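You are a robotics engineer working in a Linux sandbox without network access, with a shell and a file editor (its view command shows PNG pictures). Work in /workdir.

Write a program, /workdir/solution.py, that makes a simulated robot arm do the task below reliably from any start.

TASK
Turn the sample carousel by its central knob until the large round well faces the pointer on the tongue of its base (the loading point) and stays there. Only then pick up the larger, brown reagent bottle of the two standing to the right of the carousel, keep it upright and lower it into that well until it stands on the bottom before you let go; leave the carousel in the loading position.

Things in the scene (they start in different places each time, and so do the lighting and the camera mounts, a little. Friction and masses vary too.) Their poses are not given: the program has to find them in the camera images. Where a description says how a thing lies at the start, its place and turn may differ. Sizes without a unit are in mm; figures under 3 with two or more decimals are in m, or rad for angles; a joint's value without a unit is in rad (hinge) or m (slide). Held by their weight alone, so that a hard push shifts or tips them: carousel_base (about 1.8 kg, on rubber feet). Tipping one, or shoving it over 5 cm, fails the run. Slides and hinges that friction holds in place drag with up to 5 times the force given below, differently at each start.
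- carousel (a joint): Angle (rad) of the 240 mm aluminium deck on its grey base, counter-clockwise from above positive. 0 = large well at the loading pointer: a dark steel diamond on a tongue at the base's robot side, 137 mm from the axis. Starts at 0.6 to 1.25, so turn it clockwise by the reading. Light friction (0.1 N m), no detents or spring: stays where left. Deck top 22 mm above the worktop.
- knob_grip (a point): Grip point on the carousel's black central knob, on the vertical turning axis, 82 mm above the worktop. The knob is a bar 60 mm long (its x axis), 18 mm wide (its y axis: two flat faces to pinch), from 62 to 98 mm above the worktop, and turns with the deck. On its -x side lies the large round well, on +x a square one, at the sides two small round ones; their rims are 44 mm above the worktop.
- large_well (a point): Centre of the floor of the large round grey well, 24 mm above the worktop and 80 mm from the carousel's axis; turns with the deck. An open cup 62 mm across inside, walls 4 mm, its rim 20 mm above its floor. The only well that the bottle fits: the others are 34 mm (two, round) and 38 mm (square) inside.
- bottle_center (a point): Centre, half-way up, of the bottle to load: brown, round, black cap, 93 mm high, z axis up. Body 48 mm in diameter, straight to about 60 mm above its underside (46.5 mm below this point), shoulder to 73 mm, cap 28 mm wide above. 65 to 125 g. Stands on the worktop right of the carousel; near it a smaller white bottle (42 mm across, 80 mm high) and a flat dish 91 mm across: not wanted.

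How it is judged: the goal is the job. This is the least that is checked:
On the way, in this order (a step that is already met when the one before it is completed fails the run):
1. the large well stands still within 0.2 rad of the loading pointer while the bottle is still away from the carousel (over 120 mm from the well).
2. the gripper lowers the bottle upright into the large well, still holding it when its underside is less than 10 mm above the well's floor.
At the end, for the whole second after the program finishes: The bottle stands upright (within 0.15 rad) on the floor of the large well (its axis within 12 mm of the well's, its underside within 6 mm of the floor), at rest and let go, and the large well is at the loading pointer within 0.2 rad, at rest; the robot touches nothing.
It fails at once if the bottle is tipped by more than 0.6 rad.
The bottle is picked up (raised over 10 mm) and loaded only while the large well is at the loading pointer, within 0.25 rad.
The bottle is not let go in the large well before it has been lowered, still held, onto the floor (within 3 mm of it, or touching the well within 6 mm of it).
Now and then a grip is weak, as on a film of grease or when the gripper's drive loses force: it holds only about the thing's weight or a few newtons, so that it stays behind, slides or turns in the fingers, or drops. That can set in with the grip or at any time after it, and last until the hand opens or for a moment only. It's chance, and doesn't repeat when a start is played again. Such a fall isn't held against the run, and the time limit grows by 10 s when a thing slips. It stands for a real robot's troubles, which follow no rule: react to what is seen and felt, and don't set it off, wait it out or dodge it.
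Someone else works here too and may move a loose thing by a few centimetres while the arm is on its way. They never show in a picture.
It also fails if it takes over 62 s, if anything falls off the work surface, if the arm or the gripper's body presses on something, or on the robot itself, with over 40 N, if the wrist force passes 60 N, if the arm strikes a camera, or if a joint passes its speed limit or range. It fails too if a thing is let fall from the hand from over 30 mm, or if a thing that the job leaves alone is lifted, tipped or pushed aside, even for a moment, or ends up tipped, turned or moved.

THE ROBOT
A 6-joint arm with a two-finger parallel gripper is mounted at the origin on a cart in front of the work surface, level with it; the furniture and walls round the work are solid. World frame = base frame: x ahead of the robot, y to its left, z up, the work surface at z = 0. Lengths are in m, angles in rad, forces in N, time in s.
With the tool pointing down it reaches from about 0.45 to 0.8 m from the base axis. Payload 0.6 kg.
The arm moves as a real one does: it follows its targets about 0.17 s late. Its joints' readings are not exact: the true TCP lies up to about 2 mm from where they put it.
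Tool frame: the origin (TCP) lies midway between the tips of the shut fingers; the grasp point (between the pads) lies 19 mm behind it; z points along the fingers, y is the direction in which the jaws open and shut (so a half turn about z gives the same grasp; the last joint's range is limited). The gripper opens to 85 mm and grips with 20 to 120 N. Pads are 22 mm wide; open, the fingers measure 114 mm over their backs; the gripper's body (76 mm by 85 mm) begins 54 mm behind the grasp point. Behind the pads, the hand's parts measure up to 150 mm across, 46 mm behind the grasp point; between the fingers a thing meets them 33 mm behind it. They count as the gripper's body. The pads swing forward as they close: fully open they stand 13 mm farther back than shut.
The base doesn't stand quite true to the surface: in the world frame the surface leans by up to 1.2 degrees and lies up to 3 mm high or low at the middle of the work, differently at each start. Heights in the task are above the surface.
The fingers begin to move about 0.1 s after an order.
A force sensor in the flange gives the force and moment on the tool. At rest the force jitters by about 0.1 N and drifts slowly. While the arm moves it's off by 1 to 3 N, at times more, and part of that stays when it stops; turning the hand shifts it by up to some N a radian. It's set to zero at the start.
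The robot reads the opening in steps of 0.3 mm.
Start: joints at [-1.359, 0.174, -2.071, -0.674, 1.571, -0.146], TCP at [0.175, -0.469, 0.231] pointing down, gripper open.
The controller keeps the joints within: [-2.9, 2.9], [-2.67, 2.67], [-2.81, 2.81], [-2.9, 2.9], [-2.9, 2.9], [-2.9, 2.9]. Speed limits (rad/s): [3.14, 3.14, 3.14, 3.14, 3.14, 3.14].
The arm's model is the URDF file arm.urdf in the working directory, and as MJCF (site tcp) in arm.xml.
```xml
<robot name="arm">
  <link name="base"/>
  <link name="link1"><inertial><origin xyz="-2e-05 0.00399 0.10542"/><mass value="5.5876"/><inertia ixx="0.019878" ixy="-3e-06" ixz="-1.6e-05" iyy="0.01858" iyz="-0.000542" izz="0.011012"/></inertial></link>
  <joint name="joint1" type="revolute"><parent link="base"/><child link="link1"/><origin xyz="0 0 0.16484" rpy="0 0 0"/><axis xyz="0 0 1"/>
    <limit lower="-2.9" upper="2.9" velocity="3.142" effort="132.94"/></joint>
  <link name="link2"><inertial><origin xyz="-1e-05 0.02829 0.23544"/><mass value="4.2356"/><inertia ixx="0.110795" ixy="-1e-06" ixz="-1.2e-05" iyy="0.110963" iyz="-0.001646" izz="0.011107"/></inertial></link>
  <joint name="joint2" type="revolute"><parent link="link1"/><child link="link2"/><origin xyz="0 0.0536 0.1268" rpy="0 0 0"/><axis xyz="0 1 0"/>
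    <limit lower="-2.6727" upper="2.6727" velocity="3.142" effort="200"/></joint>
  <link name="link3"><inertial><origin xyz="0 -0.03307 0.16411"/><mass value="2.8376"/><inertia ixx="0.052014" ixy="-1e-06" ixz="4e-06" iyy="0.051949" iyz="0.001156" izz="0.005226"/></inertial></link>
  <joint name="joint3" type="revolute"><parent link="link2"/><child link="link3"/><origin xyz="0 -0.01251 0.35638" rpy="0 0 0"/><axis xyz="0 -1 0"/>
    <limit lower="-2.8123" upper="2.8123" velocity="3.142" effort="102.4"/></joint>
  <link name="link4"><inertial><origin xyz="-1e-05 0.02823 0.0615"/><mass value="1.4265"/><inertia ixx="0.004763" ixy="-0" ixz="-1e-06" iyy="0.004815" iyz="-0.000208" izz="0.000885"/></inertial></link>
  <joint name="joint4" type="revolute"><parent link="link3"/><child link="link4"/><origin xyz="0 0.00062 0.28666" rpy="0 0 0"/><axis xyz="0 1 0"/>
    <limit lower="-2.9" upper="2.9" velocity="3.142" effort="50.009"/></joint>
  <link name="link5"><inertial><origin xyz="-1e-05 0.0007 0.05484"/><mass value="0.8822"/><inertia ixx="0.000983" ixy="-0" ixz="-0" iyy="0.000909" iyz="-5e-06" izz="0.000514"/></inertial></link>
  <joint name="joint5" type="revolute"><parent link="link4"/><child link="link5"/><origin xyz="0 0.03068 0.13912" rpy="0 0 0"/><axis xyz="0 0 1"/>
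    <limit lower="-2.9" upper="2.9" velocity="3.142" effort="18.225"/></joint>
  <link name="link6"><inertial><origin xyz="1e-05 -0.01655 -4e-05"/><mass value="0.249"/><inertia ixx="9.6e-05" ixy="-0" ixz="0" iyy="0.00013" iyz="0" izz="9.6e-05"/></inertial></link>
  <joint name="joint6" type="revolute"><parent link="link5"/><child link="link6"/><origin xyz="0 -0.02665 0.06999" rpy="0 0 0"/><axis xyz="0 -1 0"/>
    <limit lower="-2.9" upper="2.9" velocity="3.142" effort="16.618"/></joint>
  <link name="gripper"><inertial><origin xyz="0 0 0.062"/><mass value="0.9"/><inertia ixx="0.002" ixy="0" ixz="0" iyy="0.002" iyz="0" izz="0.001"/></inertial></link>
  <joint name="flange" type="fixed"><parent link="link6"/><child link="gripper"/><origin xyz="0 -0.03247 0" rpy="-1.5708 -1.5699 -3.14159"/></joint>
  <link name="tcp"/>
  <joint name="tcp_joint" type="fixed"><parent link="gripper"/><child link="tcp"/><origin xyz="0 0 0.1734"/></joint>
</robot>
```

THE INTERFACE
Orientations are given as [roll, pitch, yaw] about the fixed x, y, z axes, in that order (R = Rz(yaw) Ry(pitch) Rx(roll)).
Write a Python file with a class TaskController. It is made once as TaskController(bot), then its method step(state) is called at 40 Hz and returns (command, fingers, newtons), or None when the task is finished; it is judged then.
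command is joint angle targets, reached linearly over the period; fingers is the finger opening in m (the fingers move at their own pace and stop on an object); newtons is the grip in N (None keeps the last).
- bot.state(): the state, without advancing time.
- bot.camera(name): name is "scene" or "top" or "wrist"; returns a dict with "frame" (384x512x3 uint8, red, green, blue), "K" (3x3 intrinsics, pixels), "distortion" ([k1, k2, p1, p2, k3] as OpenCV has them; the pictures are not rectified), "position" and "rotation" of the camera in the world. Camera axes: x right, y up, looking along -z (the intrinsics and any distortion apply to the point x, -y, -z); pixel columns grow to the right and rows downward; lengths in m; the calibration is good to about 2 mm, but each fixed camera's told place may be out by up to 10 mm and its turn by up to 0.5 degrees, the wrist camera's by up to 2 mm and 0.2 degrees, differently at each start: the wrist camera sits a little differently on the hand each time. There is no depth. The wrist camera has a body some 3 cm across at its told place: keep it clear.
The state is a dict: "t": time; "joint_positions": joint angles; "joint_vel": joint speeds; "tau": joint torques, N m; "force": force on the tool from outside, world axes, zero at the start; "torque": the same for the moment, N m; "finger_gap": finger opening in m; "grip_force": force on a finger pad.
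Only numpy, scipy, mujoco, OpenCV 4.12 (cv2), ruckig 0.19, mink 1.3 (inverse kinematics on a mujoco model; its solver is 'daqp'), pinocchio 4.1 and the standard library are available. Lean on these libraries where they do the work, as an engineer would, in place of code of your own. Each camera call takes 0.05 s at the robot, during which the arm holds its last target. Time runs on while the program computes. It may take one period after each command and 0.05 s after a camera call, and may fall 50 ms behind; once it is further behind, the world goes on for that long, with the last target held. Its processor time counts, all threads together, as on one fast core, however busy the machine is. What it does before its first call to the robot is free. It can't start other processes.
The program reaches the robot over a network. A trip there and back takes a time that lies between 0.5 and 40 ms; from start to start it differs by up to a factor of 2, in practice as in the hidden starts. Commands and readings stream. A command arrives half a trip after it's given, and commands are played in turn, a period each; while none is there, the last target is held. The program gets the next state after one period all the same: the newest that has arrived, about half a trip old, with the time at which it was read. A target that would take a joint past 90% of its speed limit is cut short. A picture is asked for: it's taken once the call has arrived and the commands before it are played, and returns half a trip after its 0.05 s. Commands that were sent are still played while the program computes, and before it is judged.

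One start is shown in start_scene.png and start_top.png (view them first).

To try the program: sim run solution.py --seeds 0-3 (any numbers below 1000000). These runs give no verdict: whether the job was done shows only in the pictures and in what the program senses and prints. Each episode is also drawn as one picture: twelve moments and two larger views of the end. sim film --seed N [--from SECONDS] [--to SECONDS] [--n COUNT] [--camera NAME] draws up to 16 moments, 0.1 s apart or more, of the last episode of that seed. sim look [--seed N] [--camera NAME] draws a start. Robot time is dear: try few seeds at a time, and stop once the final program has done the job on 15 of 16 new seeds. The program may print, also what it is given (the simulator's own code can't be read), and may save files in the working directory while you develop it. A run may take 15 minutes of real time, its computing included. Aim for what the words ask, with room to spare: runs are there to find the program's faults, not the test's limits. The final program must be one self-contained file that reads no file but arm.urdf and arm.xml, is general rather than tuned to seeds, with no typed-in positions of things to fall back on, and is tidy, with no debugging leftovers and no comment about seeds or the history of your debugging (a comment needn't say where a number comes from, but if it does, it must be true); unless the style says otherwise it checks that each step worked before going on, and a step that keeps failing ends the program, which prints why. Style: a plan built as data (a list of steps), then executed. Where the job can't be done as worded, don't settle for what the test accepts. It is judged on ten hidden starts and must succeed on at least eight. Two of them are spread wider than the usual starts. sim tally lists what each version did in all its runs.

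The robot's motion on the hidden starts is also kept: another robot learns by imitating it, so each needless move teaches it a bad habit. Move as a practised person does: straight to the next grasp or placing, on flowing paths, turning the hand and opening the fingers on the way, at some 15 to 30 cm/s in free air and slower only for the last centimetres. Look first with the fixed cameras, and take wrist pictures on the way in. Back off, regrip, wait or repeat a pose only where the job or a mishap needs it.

```bash
cd /workdir; ls -la; cat arm.xml; sim --help; nproc
```

View /workdir/start_scene.png

View /workdir/start_top.png

```text
total 544
drwxr-xr-x  3 agent agent   4096 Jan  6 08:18 .
drwxr-xr-x 23 root  root    4096 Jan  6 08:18 ..
-rw-r--r--  1 agent agent   3061 Jan  1  1970 arm.urdf
-rw-r--r--  1 agent agent   2100 Jan  1  1970 arm.xml
drwxr-xr-x  2 agent agent   4096 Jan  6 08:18 pics
-rw-r--r--  1 agent agent 268135 Jan  1  1970 start_scene.png
-rw-r--r--  1 agent agent 263294 Jan  1  1970 start_top.png
<mujoco model="arm">
  <compiler angle="radian" eulerseq="XYZ"/>
  <worldbody>
    <body name="link1" pos="0 0 0.16484" euler="0 0 0">
      <joint name="joint1" axis="0 0 1" range="-2.9 2.9" armature="1.93"/>
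      <inertial pos="-2e-05 0.00399 0.10542" mass="5.5876" fullinertia="0.019878 0.01858 0.011012 -3e-06 -1.6e-05 -0.000542"/>
      <body name="link2" pos="0 0.0536 0.1268" euler="0 0 0">
        <joint name="joint2" axis="0 1 0" range="-2.6727 2.6727" armature="3.21"/>
        <inertial pos="-1e-05 0.02829 0.23544" mass="4.2356" fullinertia="0.110795 0.110963 0.011107 -1e-06 -1.2e-05 -0.001646"/>
        <body name="link3" pos="0 -0.01251 0.35638" euler="0 0 0">
          <joint name="joint3" axis="0 -1 0" range="-2.8123 2.8123" armature="1.12"/>
          <inertial pos="0 -0.03307 0.16411" mass="2.8376" fullinertia="0.052014 0.051949 0.005226 -1e-06 4e-06 0.001156"/>
          <body name="link4" pos="0 0.00062 0.28666" euler="0 0 0">
            <joint name="joint4" axis="0 1 0" range="-2.9 2.9" armature="0.336"/>
            <inertial pos="-1e-05 0.02823 0.0615" mass="1.4265" fullinertia="0.004763 0.004815 0.000885 -0 -1e-06 -0.000208"/>
            <body name="link5" pos="0 0.03068 0.13912" euler="0 0 0">
              <joint name="joint5" axis="0 0 1" range="-2.9 2.9" armature="0.106"/>
              <inertial pos="-1e-05 0.0007 0.05484" mass="0.8822" fullinertia="0.000983 0.000909 0.000514 -0 -0 -5e-06"/>
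              <body name="link6" pos="0 -0.02665 0.06999" euler="0 0 0">
                <joint name="joint6" axis="0 -1 0" range="-2.9 2.9" armature="0.0956"/>
                <inertial pos="1e-05 -0.01655 -4e-05" mass="0.249" fullinertia="9.6e-05 0.00013 9.6e-05 -0 0 0"/>
                <body name="gripper" pos="0 -0.03247 0" euler="-1.5708 -1.5699 -3.14159">
                  <inertial pos="0 0 0.062" mass="0.9" diaginertia="0.002 0.002 0.001"/>
                  <site name="tcp" pos="0 0 0.1734"/>
                </body>
              </body>
            </body>
          </body>
        </body>
      </body>
    </body>
  </worldbody>
</mujoco>usage: sim [-h] {run,look,film,tally} ...

positional arguments:
  {run,look,film,tally}

options:
  -h, --help            show this help message and exit
4
```

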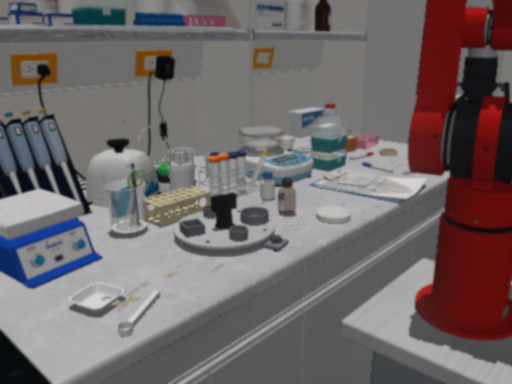

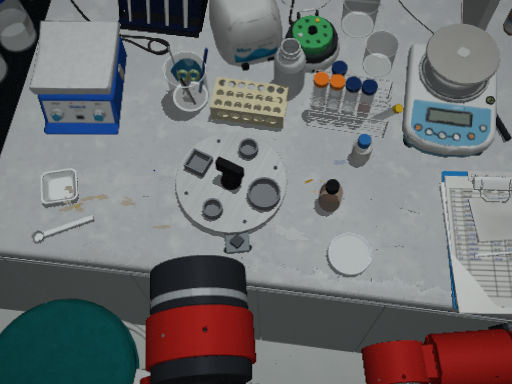

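```bash
cd /workdir; sim run -h; sim look -h; sim film -h; sim tally; ls pics; python -c "import sys;print(sys.version)"; pip list 2>/dev/null
```

```bash
cd /workdir; time sim look --seed 1 --camera top; sim look --seed 2;  ls pics
```

```text
usage: sim run [-h] [--seeds SEEDS] [--film] program

positional arguments:
  program

options:
  -h, --help     show this help message and exit
  --seeds SEEDS
  --film
usage: sim look [-h] [--seed SEED] [--camera CAMERA]

options:
  -h, --help       show this help message and exit
  --seed SEED
  --camera CAMERA
usage: sim film [-h] [--seed SEED] [--from START] [--to STOP] [--n N]
                [--camera CAMERA]

options:
  -h, --help       show this help message and exit
  --seed SEED
  --from START
  --to STOP
  --n N
  --camera CAMERA
no runs yet
3.13.15 (main, Aug  5 2026, 12:25:43) [GCC 15.3.0]
```

```text
picture: /workdir/pics/look_1.png
picture: /workdir/pics/look_2.png
look_1.png
look_2.png

real	0m10.381s
user	0m0.040s
sys	0m0.007s
```

View /workdir/pics/look_1.png

View /workdir/pics/look_2.png

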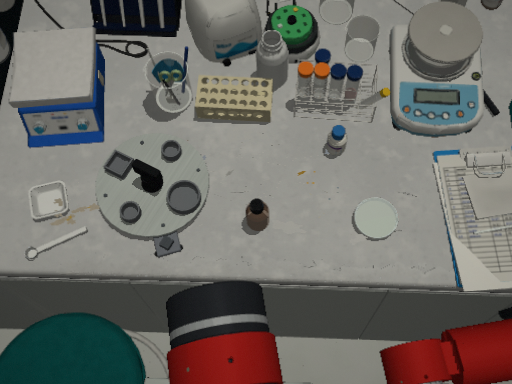

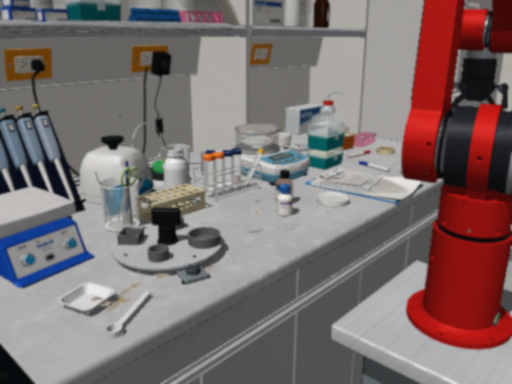

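```bash
cd /workdir; mkdir -p dev data; cat > dev/cap.py <<'E'
import pickle, time, os, numpy as np
class TaskController:
    def __init__(s, bot):
        s.bot=bot
        d={n:bot.camera(n) for n in ("top","scene","wrist")}
        d['state']=bot.state()
        fn='/workdir/data/cap_%d.pkl'%(time.time()*1000)
        pickle.dump(d,open(fn,'wb')); print(fn)
        for n in ("top","scene","wrist"): print(n,{k:np.round(v,4).tolist() for k,v in d[n].items() if k!='frame'})
        print(d['state'])
    def step(s,st): return None
E
time sim run dev/cap.py --seeds 0-11 | cut -c1-600 | head -60; ls data pics
```

```text
seed 0: ran (1.46 s)
  peaks (forces smoothed over 0.04 s; joint_speed as a share of its limit): {'wrist_N': 0.44, 'joint_speed': 0.0}
  printed:
    /workdir/data/cap_1799223641792.pkl
    top {'K': [[646.3994, 0.0, 272.9889], [0.0, 646.3994, 187.5332], [0.0, 0.0, 1.0]], 'distortion': [0.0844, 0.0, 0.0, 0.0, 0.0], 'position': [0.0034, -0.1013, 1.2857], 'rotation': [0.4261, 0.0092, -1.4998]}
    scene {'K': [[468.454, 0.0, 261.3454], [0.0, 468.454, 192.4899], [0.0, 0.0, 1.0]], 'distortion': [-0.0477, 0.0, 0.0, 0.0, 0.0], 'position': [-0.2043, 0.7171, 0.4516], 'rotation': [1.2374, 0.0326, -2.4272]}
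    wrist {'K': [[273.4308, 0.0, 254.5309], [0.0, 273.4308, 193.6648], [0.0, 0.0, 1.0]], 'distortion': [-0.0422, 0.0, 0.0, 0.0, 0.0], 'position': [0.2027, -0.5396, 0.3631], 'rotation': [-0.3351, 0.0022, -2.7858]}
    {'t': 0.1583, 'joint_positions': array([-1.35924923,  0.17953776, -2.08014928, -0.66843574,  1.57081362,
           -0.1461975 ]), 'joint_vel': array([-7.20887659e-04, -1.92125935e-03,  6.87645401e-03, -4.75681302e-03,
           -9.33613084e-05,  1.08727114e-03]), 'tau': array([ -0.1389109 , -22.01311412,  16.00436044,  -4.82603081,
            -0.05218954,   0.04651331]), 'force': array([-0.44264069,  0.18468224, -0.29899707]), 'torque': array([ 0.0032783 ,  0.00872666, -0.00206646]), 'grip_force': 0.0, 'finger_gap': 0.085544}
seed 1: ran (1.47 s)
  peaks (forces smoothed over 0.04 s; joint_speed as a share of its limit): {'wrist_N': 0.42, 'joint_speed': 0.0}
  printed:
    /workdir/data/cap_1799223639070.pkl
    top {'K': [[646.3994, 0.0, 272.9889], [0.0, 646.3994, 187.5332], [0.0, 0.0, 1.0]], 'distortion': [0.0844, 0.0, 0.0, 0.0, 0.0], 'position': [0.019, -0.0947, 1.2841], 'rotation': [0.3858, 0.0133, -1.5348]}
    scene {'K': [[468.454, 0.0, 261.3454], [0.0, 468.454, 192.4899], [0.0, 0.0, 1.0]], 'distortion': [-0.0477, 0.0, 0.0, 0.0, 0.0], 'position': [-0.1792, 0.7421, 0.4496], 'rotation': [1.2336, -0.0066, -2.3904]}
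    wrist {'K': [[273.4308, 0.0, 254.5309], [0.0, 273.4308, 193.6648], [0.0, 0.0, 1.0]], 'distortion': [-0.0422, 0.0, 0.0, 0.0, 0.0], 'position': [0.2026, -0.5397, 0.3631], 'rotation': [-0.3351, 0.0021, -2.786]}
    {'t': 0.1667, 'joint_positions': array([-1.3594374 ,  0.17955852, -2.08005068, -0.66843681,  1.57074798,
           -0.14619935]), 'joint_vel': array([-6.93086100e-04, -3.44026831e-03,  5.24795733e-03, -5.12815440e-03,
           -7.09385095e-04,  8.48620378e-05]), 'tau': array([ 2.97374766e-01, -2.22156323e+01,  1.59400194e+01, -4.78070201e+00,
           -7.07851622e-03, -2.98715265e-02]), 'force': array([-0.140584  ,  0.66260633,  0.19296519]), 'torque': array([ 0.00420991,  0.00684274, -0.00137273]), 'grip_force': 0.0, 'finger_gap': 0.085544}
seed 2: ran (1.46 s)
  peaks (forces smoothed over 0.04 s; joint_speed as a share of its limit): {'wrist_N': 0.43, 'joint_speed': 0.0}
  printed:
    /workdir/data/cap_1799223640151.pkl
    top {'K': [[646.3994, 0.0, 272.9889], [0.0, 646.3994, 187.5332], [0.0, 0.0, 1.0]], 'distortion': [0.0844, 0.0, 0.0, 0.0, 0.0], 'position': [-0.0171, -0.1237, 1.3056], 'rotation': [0.4233, 0.0281, -1.5203]}
    scene {'K': [[468.454, 0.0, 261.3454], [0.0, 468.454, 192.4899], [0.0, 0.0, 1.0]], 'distortion': [-0.0477, 0.0, 0.0, 0.0, 0.0], 'position': [-0.212, 0.7188, 0.4523], 'rotation': [1.23, 0.0117, -2.4017]}
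    wrist {'K': [[273.4308, 0.0, 254.5309], [0.0, 273.4308, 193.6648], [0.0, 0.0, 1.0]], 'distortion': [-0.0422, 0.0, 0.0, 0.0, 0.0], 'position': [0.2027, -0.5396, 0.3631], 'rotation': [-0.3352, 0.0022, -2.7858]}
    {'t': 0.1583, 'joint_positions': array([-1.35920092,  0.17952611, -2.08015461, -0.66838827,  1.57082362,
           -0.1462032 ]), 'joint_vel': array([-4.09448823e-04, -4.50283268e-03,  5.72264199e-03, -4.73034321e-03,
            5.63724238e-05,  2.20778090e-04]), 'tau': array([-2.33501554e-01, -2.18674635e+01,  1.59822615e+01, -4.77267384e+00,
            1.73378470e-03,  1.20232503e-03]), 'force': array([-0.33149544,  0.15000498, -0.16830393]), 'torque': array([0.01226215, 0.00065297, 0.00474841]), 'grip_force': 0.0, 'finger_gap': 0.085544}
seed 3: ran (1.46 s)
  peaks (forces smoothed over 0.04 s; joint_speed as a share of its limit): {'wrist_N': 0.43, 'joint_speed': 0.0}
  printed:
    /workdir/data/cap_1799223641745.pkl
    top {'K': [[646.3994, 0.0, 272.9889], [0.0, 646.3994, 187.5332], [0.0, 0.0, 1.0]], 'distortion': [0.0844, 0.0, 0.0, 0.0, 0.0], 'position': [-0.0234, -0.1132, 1.2895], 'rotation': [0.4283, 0.0038, -1.4883]}
    scene {'K': [[468.454, 0.0, 261.3454], [0.0, 468.454, 192.4899], [0.0, 0.0, 1.0]], 'distortion': [-0.0477, 0.0, 0.0, 0.0, 0.0], 'position': [-0.2084, 0.735, 0.4368], 'rotation': [1.261, -0.0045, -2.3873]}
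    wrist {'K': [[273.4308, 0.0, 254.5309], [0.0, 273.4308, 193.6648], [0.0, 0.0, 1.0]], 'distortion': [-0.0422, 0.0, 0.0, 0.0, 0.0], 'position': [0.2028, -0.5396, 0.3631], 'rotation': [-0.3351, 0.0023, -2.7857]}
    {'t': 0.1583, 'joint_positions': array([-1.35910674,  0.17958214, -2.08008537, -0.66844908,  1.57086965,
           -0.14619626]), 'joint_vel': array([-0.00100162, -0.00414171,  0.00840054, -0.00444839,  0.00068011,
            0.0004416 ]), 'tau': array([-4.46641034e-01, -2.21007831e+01,  1.58939419e+01, -4.81480058e+00,
            3.52182946e-02,  1.58200004e-02]), 'force': array([-0.35504954,  0.38181195,  0.07557573]), 'torque': array([0.00910192, 0.00589069, 0.00102524]), 'grip_force': 0.0, 'finger_gap': 0.085544}
seed 4: ran (1.46 s)
  peaks (forces smoothed over 0.04 s; joint_speed as a share of its limit): {'wrist_N': 0.03, 'joint_speed': 0.0}
  printed:
    /workdir/data/cap_1799223648632.pkl
    top {'K': [[646.3994, 0.0, 272.9889], [0.0, 646.3994, 187.5332], [0.0, 0.0, 1.0]], 'distortion': [0.0844, 0.0, 0.0, 0.0, 0.0], 'position': [0.0157, -0.094, 1.2796], 'rotation': [0.4143, 0.0094, -1.55]}
    scene {'K': [[468.454, 0.0, 261.3454], [0.0, 468.454, 192.4899], [0.0, 0.0, 1.0]], 'distortion': [-0.0477, 0.0, 0.0, 0.0, 0.0], 'position': [-0.188, 0.7488, 0.4726], 'rotation': [1.2242, -0.0203, -2.4028]}
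    wrist {'K': [[273.4308, 0.0, 254.5309], [0.0, 273.4308, 193.6648], [0.0, 0.0, 1.0]], 'distortion': [-0.0422, 0.0, 0.0, 0.0, 0.0], 'position': [0.2032, -0.5423, 0.368], 'rotation': [-0.3253, 0.0007, -2.786]}
    {'t': 0.1583, 'joint_positions': array([-1.35940577,  0.17969869, -2.07084465, -0.6686025 ,  1.57076669,
           -0.14619771]), 'joint_vel': array([-4.65953065e-04,  9.13036723e-05,  8.14566644e-05, -1.29397694e-03,
           -1.37913039e-03, -1.22838963e-03]), 'tau': array([  0.31865525, -22.41413128,  17.37841806,  -4.67882563,
             0.02634552,  -0.04350608]), 'force': array([-0.16684301, -0.30556364, -0.03479155]), 'torque': array([-0.00162772, -0.00514294,  0.0071484 ]), 'grip_force': 0.0, 'finger_gap': 0.085544}
seed 5: ran (1.46 s)
  peaks (forces smoothed over 0.04 s; joint_speed as a share of its limit): {'wrist_N': 0.05, 'joint_speed': 0.0}
  printed:
    /workdir/data/cap_1799223650177.pkl
    top {'K': [[646.3994, 0.0, 272.9889], [0.0, 646.3994, 187.5332], [0.0, 0.0, 1.0]], 'distortion': [0.0844, 0.0, 0.0, 0.0, 0.0], 'position': [-0.0231, -0.1214, 1.3001], 'rotation': [0.4317, 0.0242, -1.5271]}
data:
cap_1799223639070.pkl
cap_1799223640151.pkl
cap_1799223641745.pkl
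cap_1799223641792.pkl
cap_1799223648632.pkl
cap_1799223650177.pkl
cap_1799223652172.pkl
cap_1799223652387.pkl
cap_1799223656336.pkl
cap_1799223658757.pkl
cap_1799223659728.pkl

pics:
look_1.png
look_2.png

real	0m27.235s
user	0m0.044s
sys	0m0.009s
```

```bash
cd /workdir; cat > dev/util.py <<'E'
import numpy as np, cv2, pickle, glob
from scipy.spatial.transform import Rotation as Ro
def RR(c): return Ro.from_euler('xyz',c['rotation']).as_matrix()@np.diag([1,-1,-1])
def proj(c,P):
    p=(np.asarray(P)-np.array(c['position']))@RR(c); x=p[...,:2]/p[...,2:]
    r2=(x**2).sum(-1,keepdims=True); x=x*(1+c['distortion'][0]*r2); K=np.array(c['K'])
    return x*K[0,0]+K[:2,2]
def ortho(c,z,x0=.35,x1=.85,y0=-.45,y1=.35,res=.001):
    X,Y=np.meshgrid(np.arange(x1,x0,-res),np.arange(y1,y0,-res),indexing='ij')
    uv=proj(c,np.stack([X,Y,X*0+z],-1)).astype('f4')
    return cv2.remap(c['frame'],uv[...,0],uv[...,1],cv2.INTER_CUBIC)
def tile(ims,n):
    ims=list(ims)
    while len(ims)%n: ims.append(ims[0]*0)
    return np.vstack([np.hstack(ims[i:i+n]) for i in range(0,len(ims),n)])
def save(fn,im): cv2.imwrite(fn,im[...,::-1])
E
cat > dev/v1.py <<'E'
from util import *
D=[pickle.load(open(f,'rb')) for f in sorted(glob.glob('../data/cap*'))]
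save('../pics/a.png',tile([ortho(d['top'],.022,res=.00125) for d in D],3))
save('../pics/b.png',tile([cv2.resize(d['scene']['frame'][140:310,90:400],None,fx=2,fy=2,interpolation=cv2.INTER_CUBIC) for d in D],3))
save('../pics/c.png',D[0]['wrist']['frame'])
import mujoco
m=mujoco.MjModel.from_xml_path('../arm.xml');dd=mujoco.MjData(m)
for d in D:
    dd.qpos[:]=d['state']['joint_positions'];mujoco.mj_kinematics(m,dd)
    R=dd.site_xmat[0].reshape(3,3);p=dd.site_xpos[0]
    print(np.round(R.T@(d['wrist']['position']-p),4),np.round(R.T@RR(d['wrist']),3).tolist())
print(R,p)
E
cd dev; python v1.py
```

View /workdir/pics/a.png

View /workdir/pics/b.png

View /workdir/pics/c.png

```text
[ 0.079  -0.0011 -0.1413] [[-0.001, -0.951, -0.31], [1.0, -0.001, 0.0], [-0.001, -0.31, 0.951]]
[ 0.079  -0.0011 -0.1414] [[-0.001, -0.951, -0.31], [1.0, -0.001, 0.0], [-0.001, -0.31, 0.951]]
[ 0.079  -0.0011 -0.1414] [[-0.001, -0.951, -0.31], [1.0, -0.001, 0.0], [-0.001, -0.31, 0.951]]
[ 0.079  -0.0011 -0.1414] [[-0.001, -0.951, -0.31], [1.0, -0.001, 0.0], [-0.001, -0.31, 0.951]]
[ 0.0791 -0.001  -0.1417] [[-0.001, -0.951, -0.309], [1.0, -0.001, 0.0], [-0.001, -0.309, 0.951]]
[ 0.0791 -0.001  -0.1416] [[-0.001, -0.951, -0.309], [1.0, -0.001, 0.0], [-0.001, -0.309, 0.951]]
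[ 0.079  -0.0011 -0.1414] [[-0.001, -0.951, -0.31], [1.0, -0.001, 0.0], [-0.001, -0.31, 0.951]]
[ 0.079  -0.0011 -0.1414] [[-0.001, -0.951, -0.31], [1.0, -0.001, 0.0], [-0.001, -0.31, 0.951]]
[ 0.079  -0.0011 -0.1414] [[-0.001, -0.951, -0.31], [1.0, -0.001, 0.0], [-0.001, -0.31, 0.951]]
[ 0.0791 -0.001  -0.1416] [[-0.001, -0.951, -0.309], [1.0, -0.001, 0.0], [-0.001, -0.309, 0.951]]
[ 0.079  -0.0011 -0.1414] [[-0.001, -0.951, -0.31], [1.0, -0.001, 0.0], [-0.001, -0.31, 0.951]]
[ 0.079  -0.0011 -0.1414] [[-0.001, -0.951, -0.31], [1.0, -0.001, 0.0], [-0.001, -0.31, 0.951]]
[[ 0.349275   -0.93701057 -0.00426201]
 [-0.93680205 -0.34928821  0.01999187]
 [-0.02022127 -0.00299    -0.99979106]] [ 0.1735129  -0.46317167  0.22331397]
```

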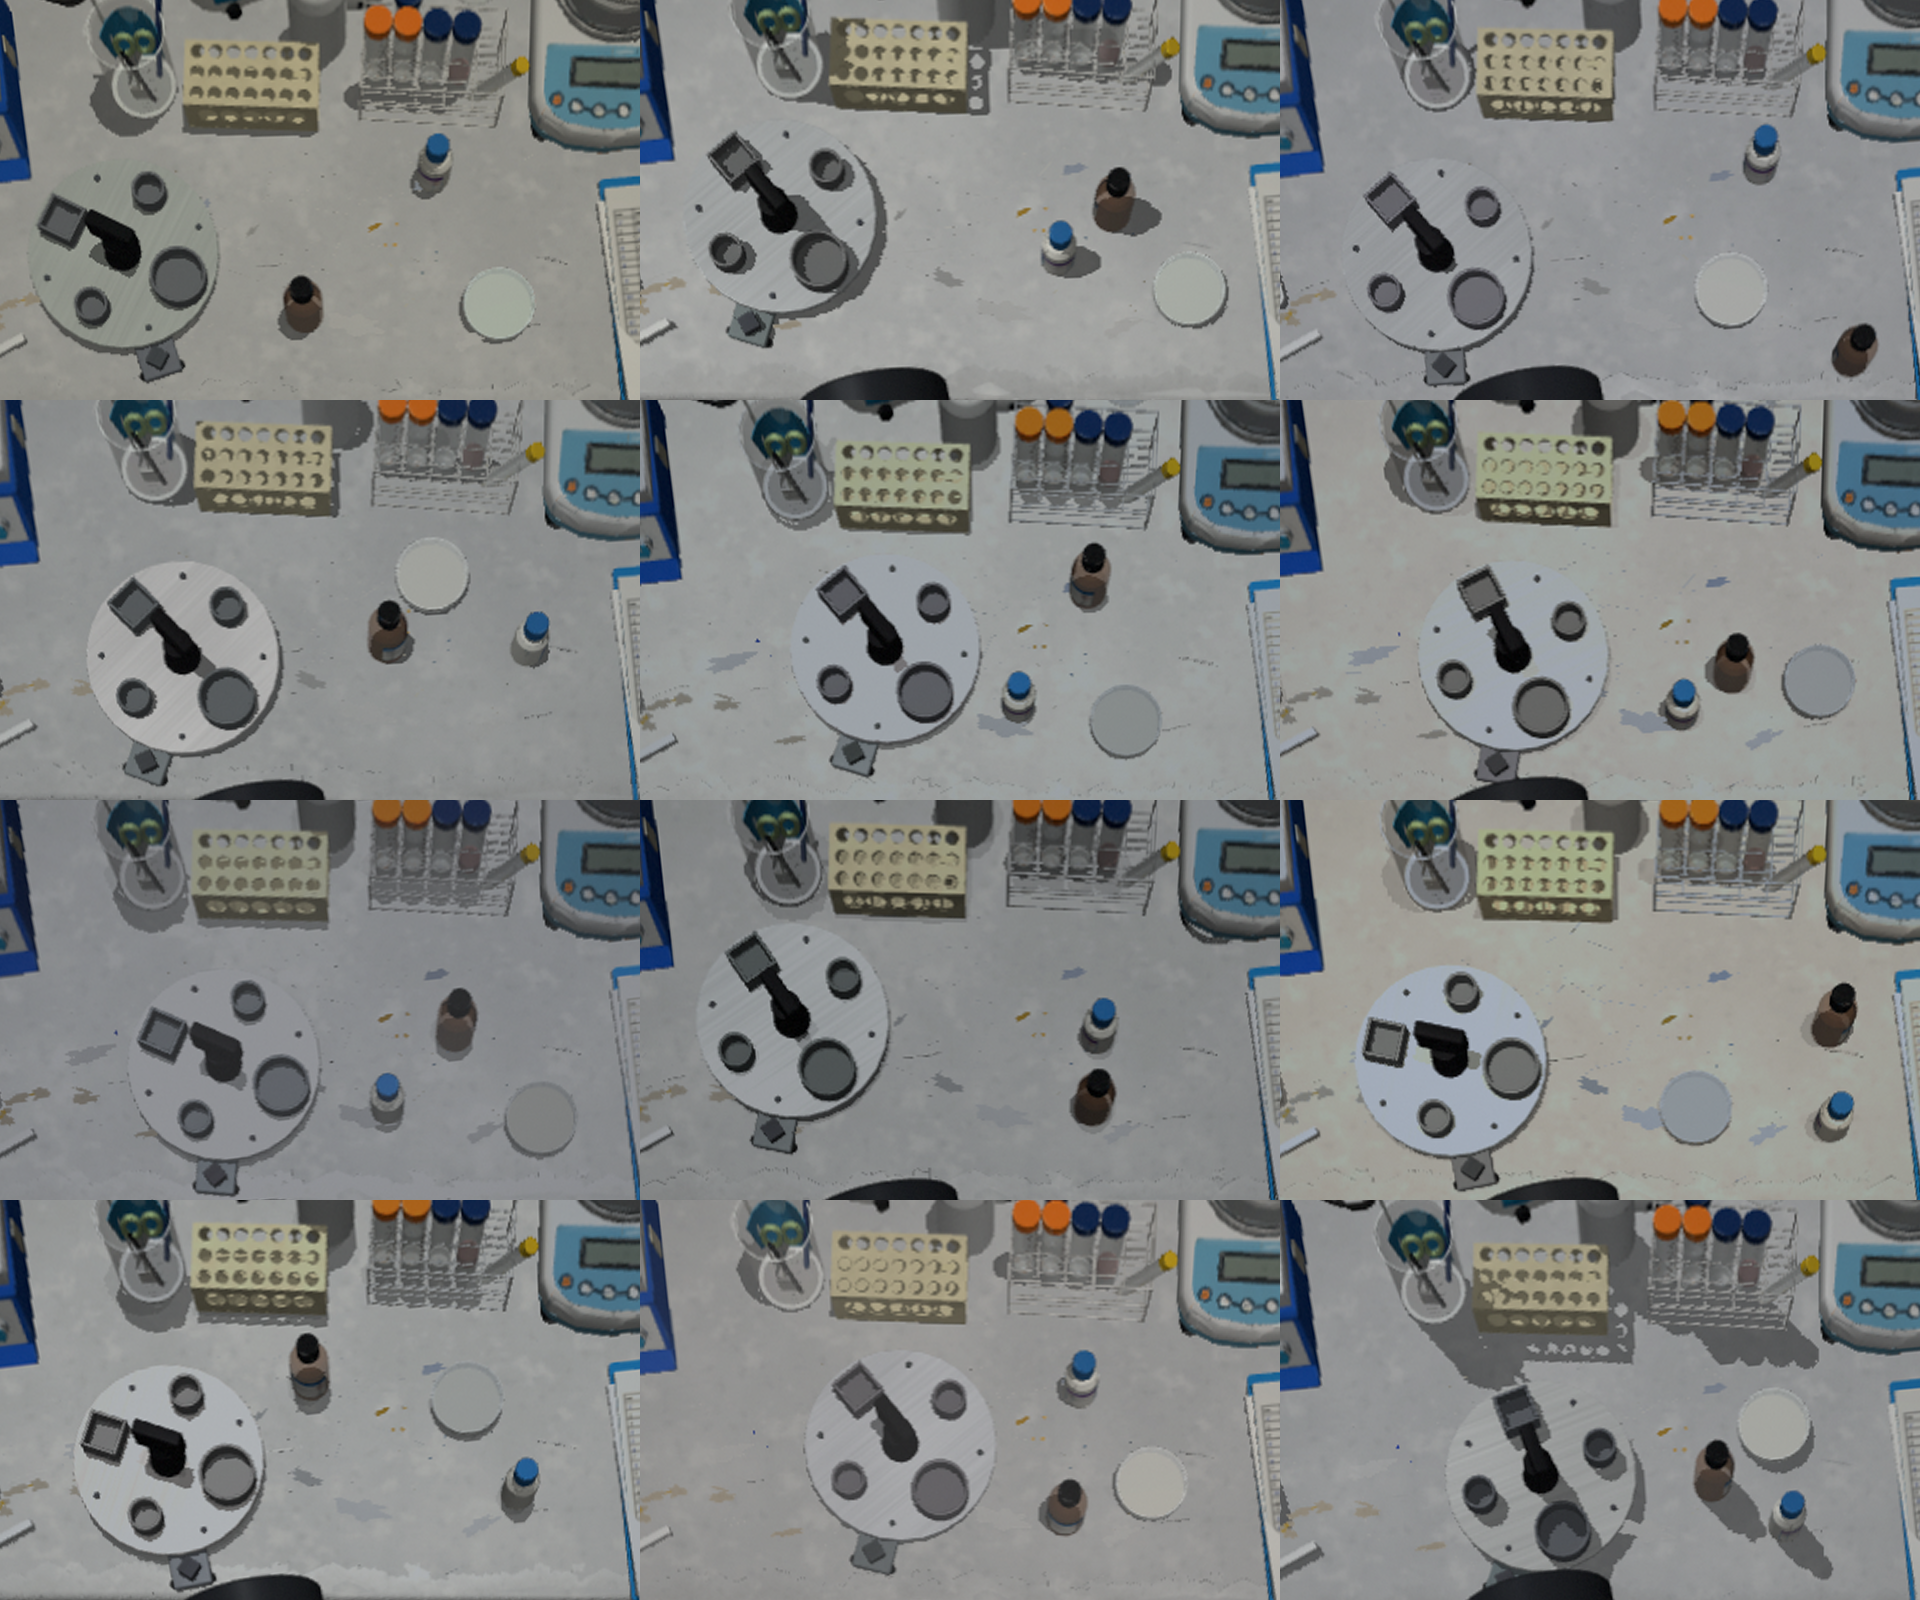

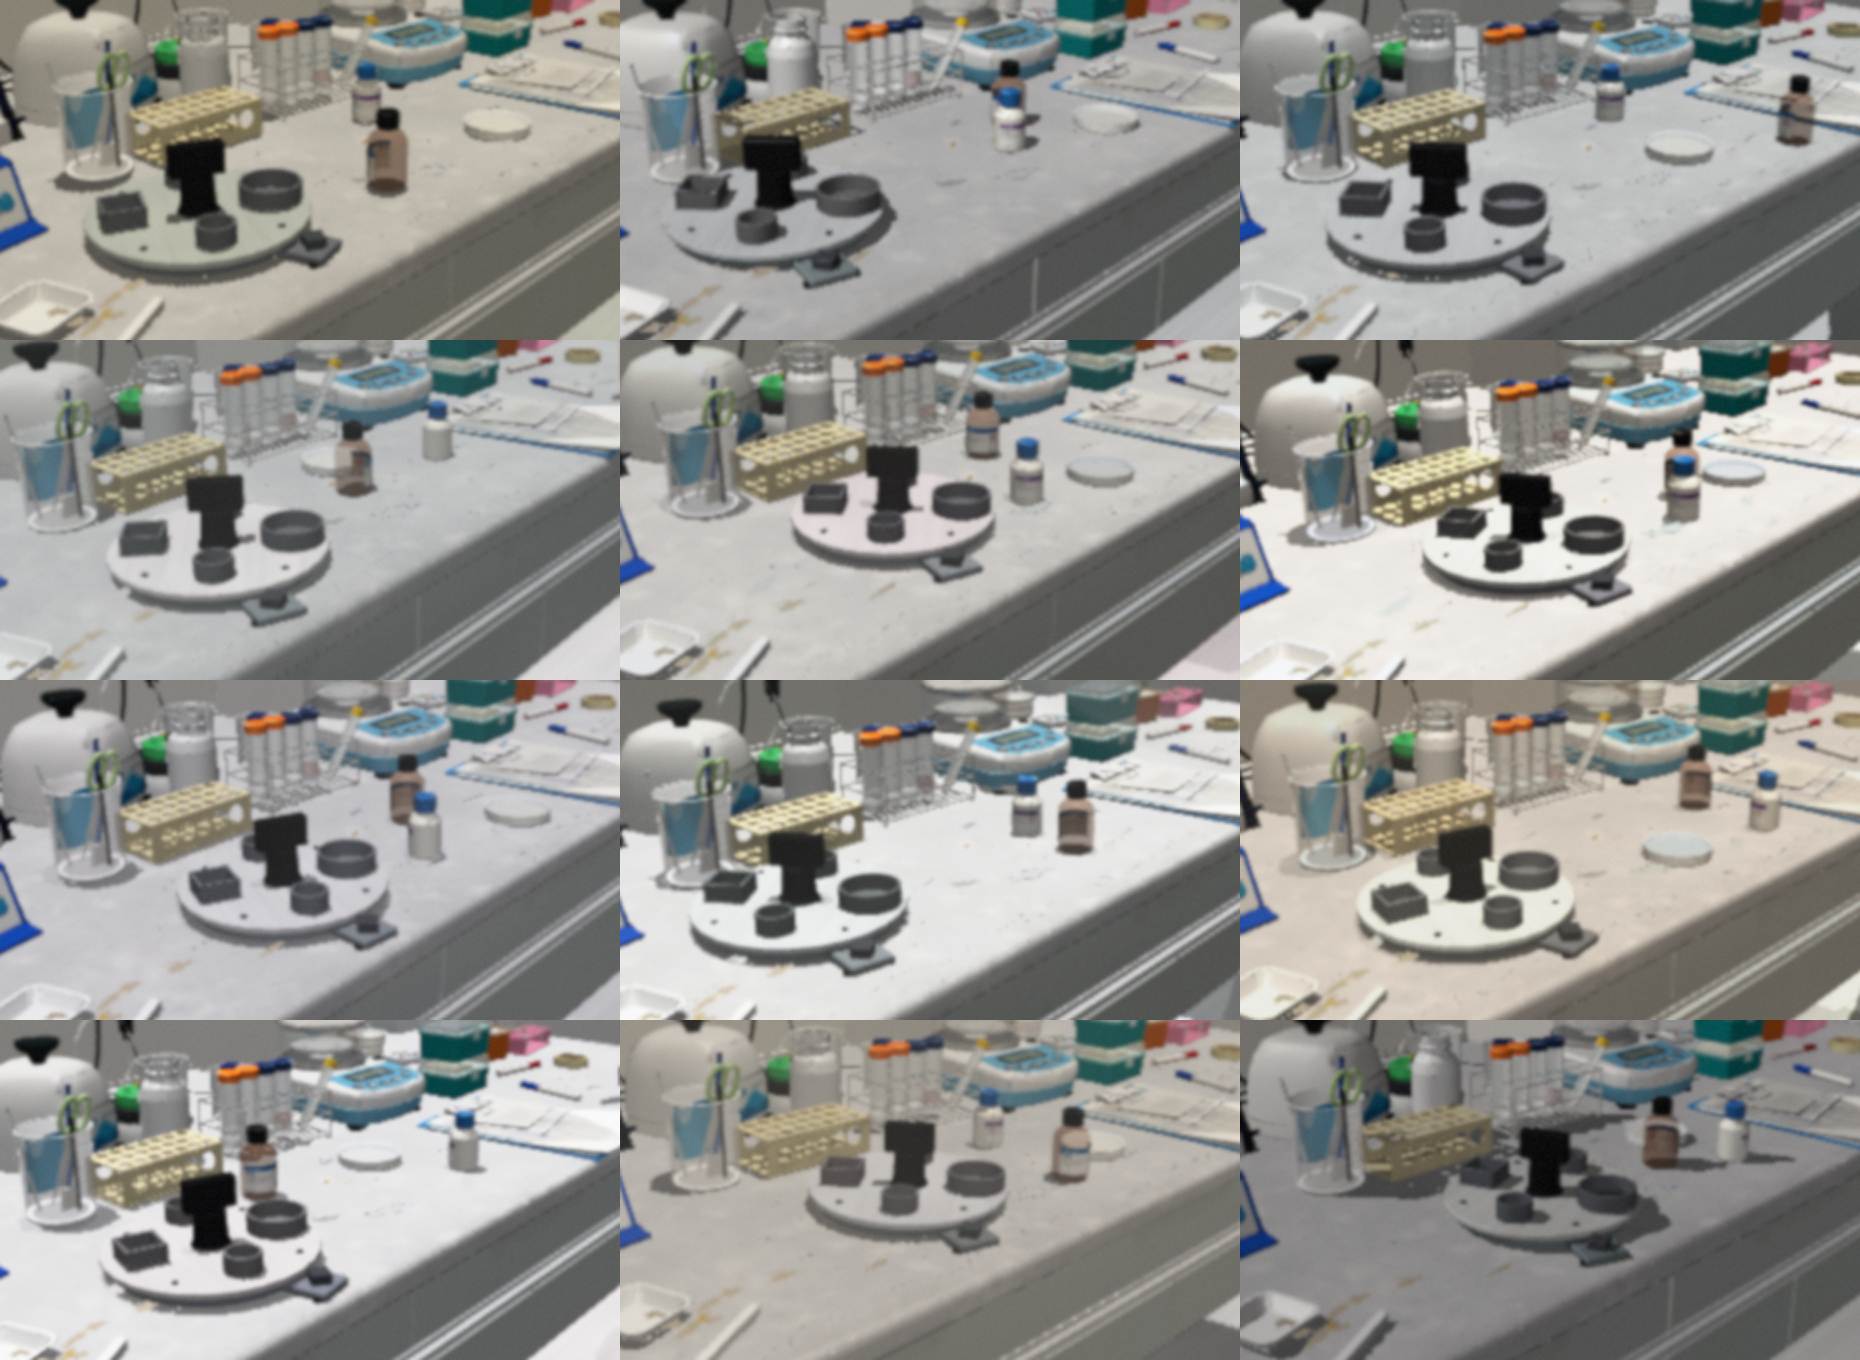

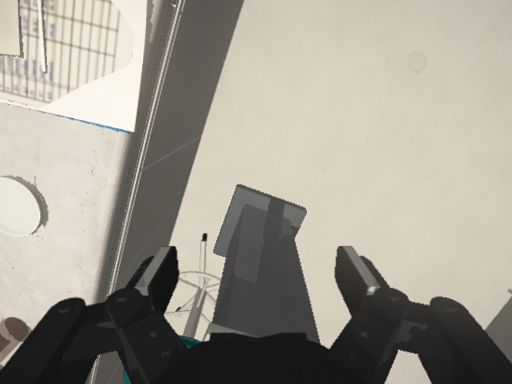

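```bash
cd /workdir; cat > dev/fly.py <<'E'
import pickle, time, numpy as np, mujoco, mink, cv2
from scipy.spatial.transform import Rotation as Ro
def RR(c): return Ro.from_euler('xyz',c['rotation']).as_matrix()@np.diag([1,-1,-1])
def proj(c,P):
    p=(np.asarray(P)-np.array(c['position']))@RR(c); x=p[...,:2]/p[...,2:]
    r2=(x**2).sum(-1,keepdims=True); x=x*(1+c['distortion'][0]*r2); K=np.array(c['K'])
    return x*K[0,0]+K[:2,2]
def dark(c,z,x0,x1,y0,y1,r):
    X,Y=np.meshgrid(np.arange(x0,x1,.002),np.arange(y0,y1,.002),indexing='ij')
    uv=proj(c,np.stack([X,Y,X*0+z],-1)).astype('f4')
    g=cv2.blur(cv2.remap(c['frame'],uv[...,0],uv[...,1],1).mean(2),(r,r))
    i=np.unravel_index(g.argmin(),g.shape); return np.array([X[i],Y[i]])
class TaskController:
    def __init__(s, bot):
        s.bot=bot; s.m=mujoco.MjModel.from_xml_path('arm.xml'); s.c=mink.Configuration(s.m)
        s.task=mink.FrameTask('tcp','site',1.,1.)
        s.log=[];s.pics=[];s.g=s.run(); s.gap=.085
    def ik(s,p):
        R=Ro.from_euler('xyz',[np.pi,0,p[3]]).as_matrix()
        s.task.set_target(mink.SE3.from_rotation_and_translation(mink.SO3.from_matrix(R),p[:3]))
        for _ in range(2): s.c.integrate_inplace(mink.solve_ik(s.c,[s.task],1.,'daqp',1e-6),1.)
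        return s.c.q
    def pic(s,n='wrist'):
        c=s.bot.camera(n); c['name']=n; c['st']=s.bot.state(); c['i']=len(s.log); s.pics.append(c); return c
    def go(s,p,T,at=()):
        p0=s.p; s.p=np.array(p); n=int(T*40)
        for i in range(1,n+1):
            u=i/n; yield s.ik(p0+(s.p-p0)*u**3*(10-15*u+6*u*u))
            if i in [int(a*n) for a in at]: s.pic()
    def run(s):
        t=s.pic('top'); s.pic('scene'); s.c.update(s.st['joint_positions'])
        T=s.c.get_transform_frame_to_world('tcp','site'); R=T.rotation().as_matrix()
        s.p=np.r_[T.translation(),np.arctan2(R[1,0],R[0,0])]
        k=dark(t,.06,.45,.63,.02,.25,16); b=dark(t,.085,.38,.68,-.38,k[1]-.13,12); print(k,b)
        yield from s.go([*k,.22,.8],3.5,(.5,.6,.7,.8))
        yield from s.go([*k,.14,.8],1,(.01,.5))
        yield from s.go(s.p,1,(1,))
        s.gap=.05
        yield from s.go([*k,.13,0],1,(1,))
        s.gap=.028
        yield from s.go([k[0]-.08,k[1],.13,0],1,())
        yield from s.go(s.p,1,(1,)); s.pic('top'); s.pic('scene')
        s.gap=.06
        yield from s.go([*b,.18,0],1.5,(.4,.6,.8))
        yield from s.go([*b,.12,0],1,(.5,))
        yield from s.go(s.p,1,(1,))
        fn='/workdir/data/fly_%d.pkl'%(time.time()*1000); print(fn)
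        pickle.dump((s.log,s.pics),open(fn,'wb'))
    def step(s,st):
        s.st=st; q=next(s.g,None)
        if q is None: return None
        s.log.append((st,q.copy(),s.gap)); return q,s.gap,40
E
time sim run dev/fly.py --seeds 3-5
```

```text
seed 3: ran (14.26 s, 0.06 s of it while the program computed)
  peaks (forces smoothed over 0.04 s; joint_speed as a share of its limit): {'wrist_N': 3.13, 'joint_speed': 0.44}; upsets: ['reagent_bottle was moved 25 mm at 1.3 s']
  printed:
    [0.516 0.146] [ 0.406 -0.362]
    /workdir/data/fly_1799223800097.pkl
seed 4: ran (14.21 s)
  peaks (forces smoothed over 0.04 s; joint_speed as a share of its limit): {'wrist_N': 1.88, 'joint_speed': 0.44}
  printed:
    [0.526 0.04 ] [ 0.62 -0.21]
    /workdir/data/fly_1799223802938.pkl
seed 5: ran (14.2 s)
  peaks (forces smoothed over 0.04 s; joint_speed as a share of its limit): {'wrist_N': 1.61, 'joint_speed': 0.44}
  printed:
    [0.516 0.054] [ 0.512 -0.214]
    /workdir/data/fly_1799223801646.pkl
seed 3 drawn, picture: /workdir/pics/film_15_3.png
seed 4 drawn, picture: /workdir/pics/film_15_4.png
seed 5 drawn, picture: /workdir/pics/film_15_5.png
3 run

real	0m43.559s
user	0m0.039s
sys	0m0.016s
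```

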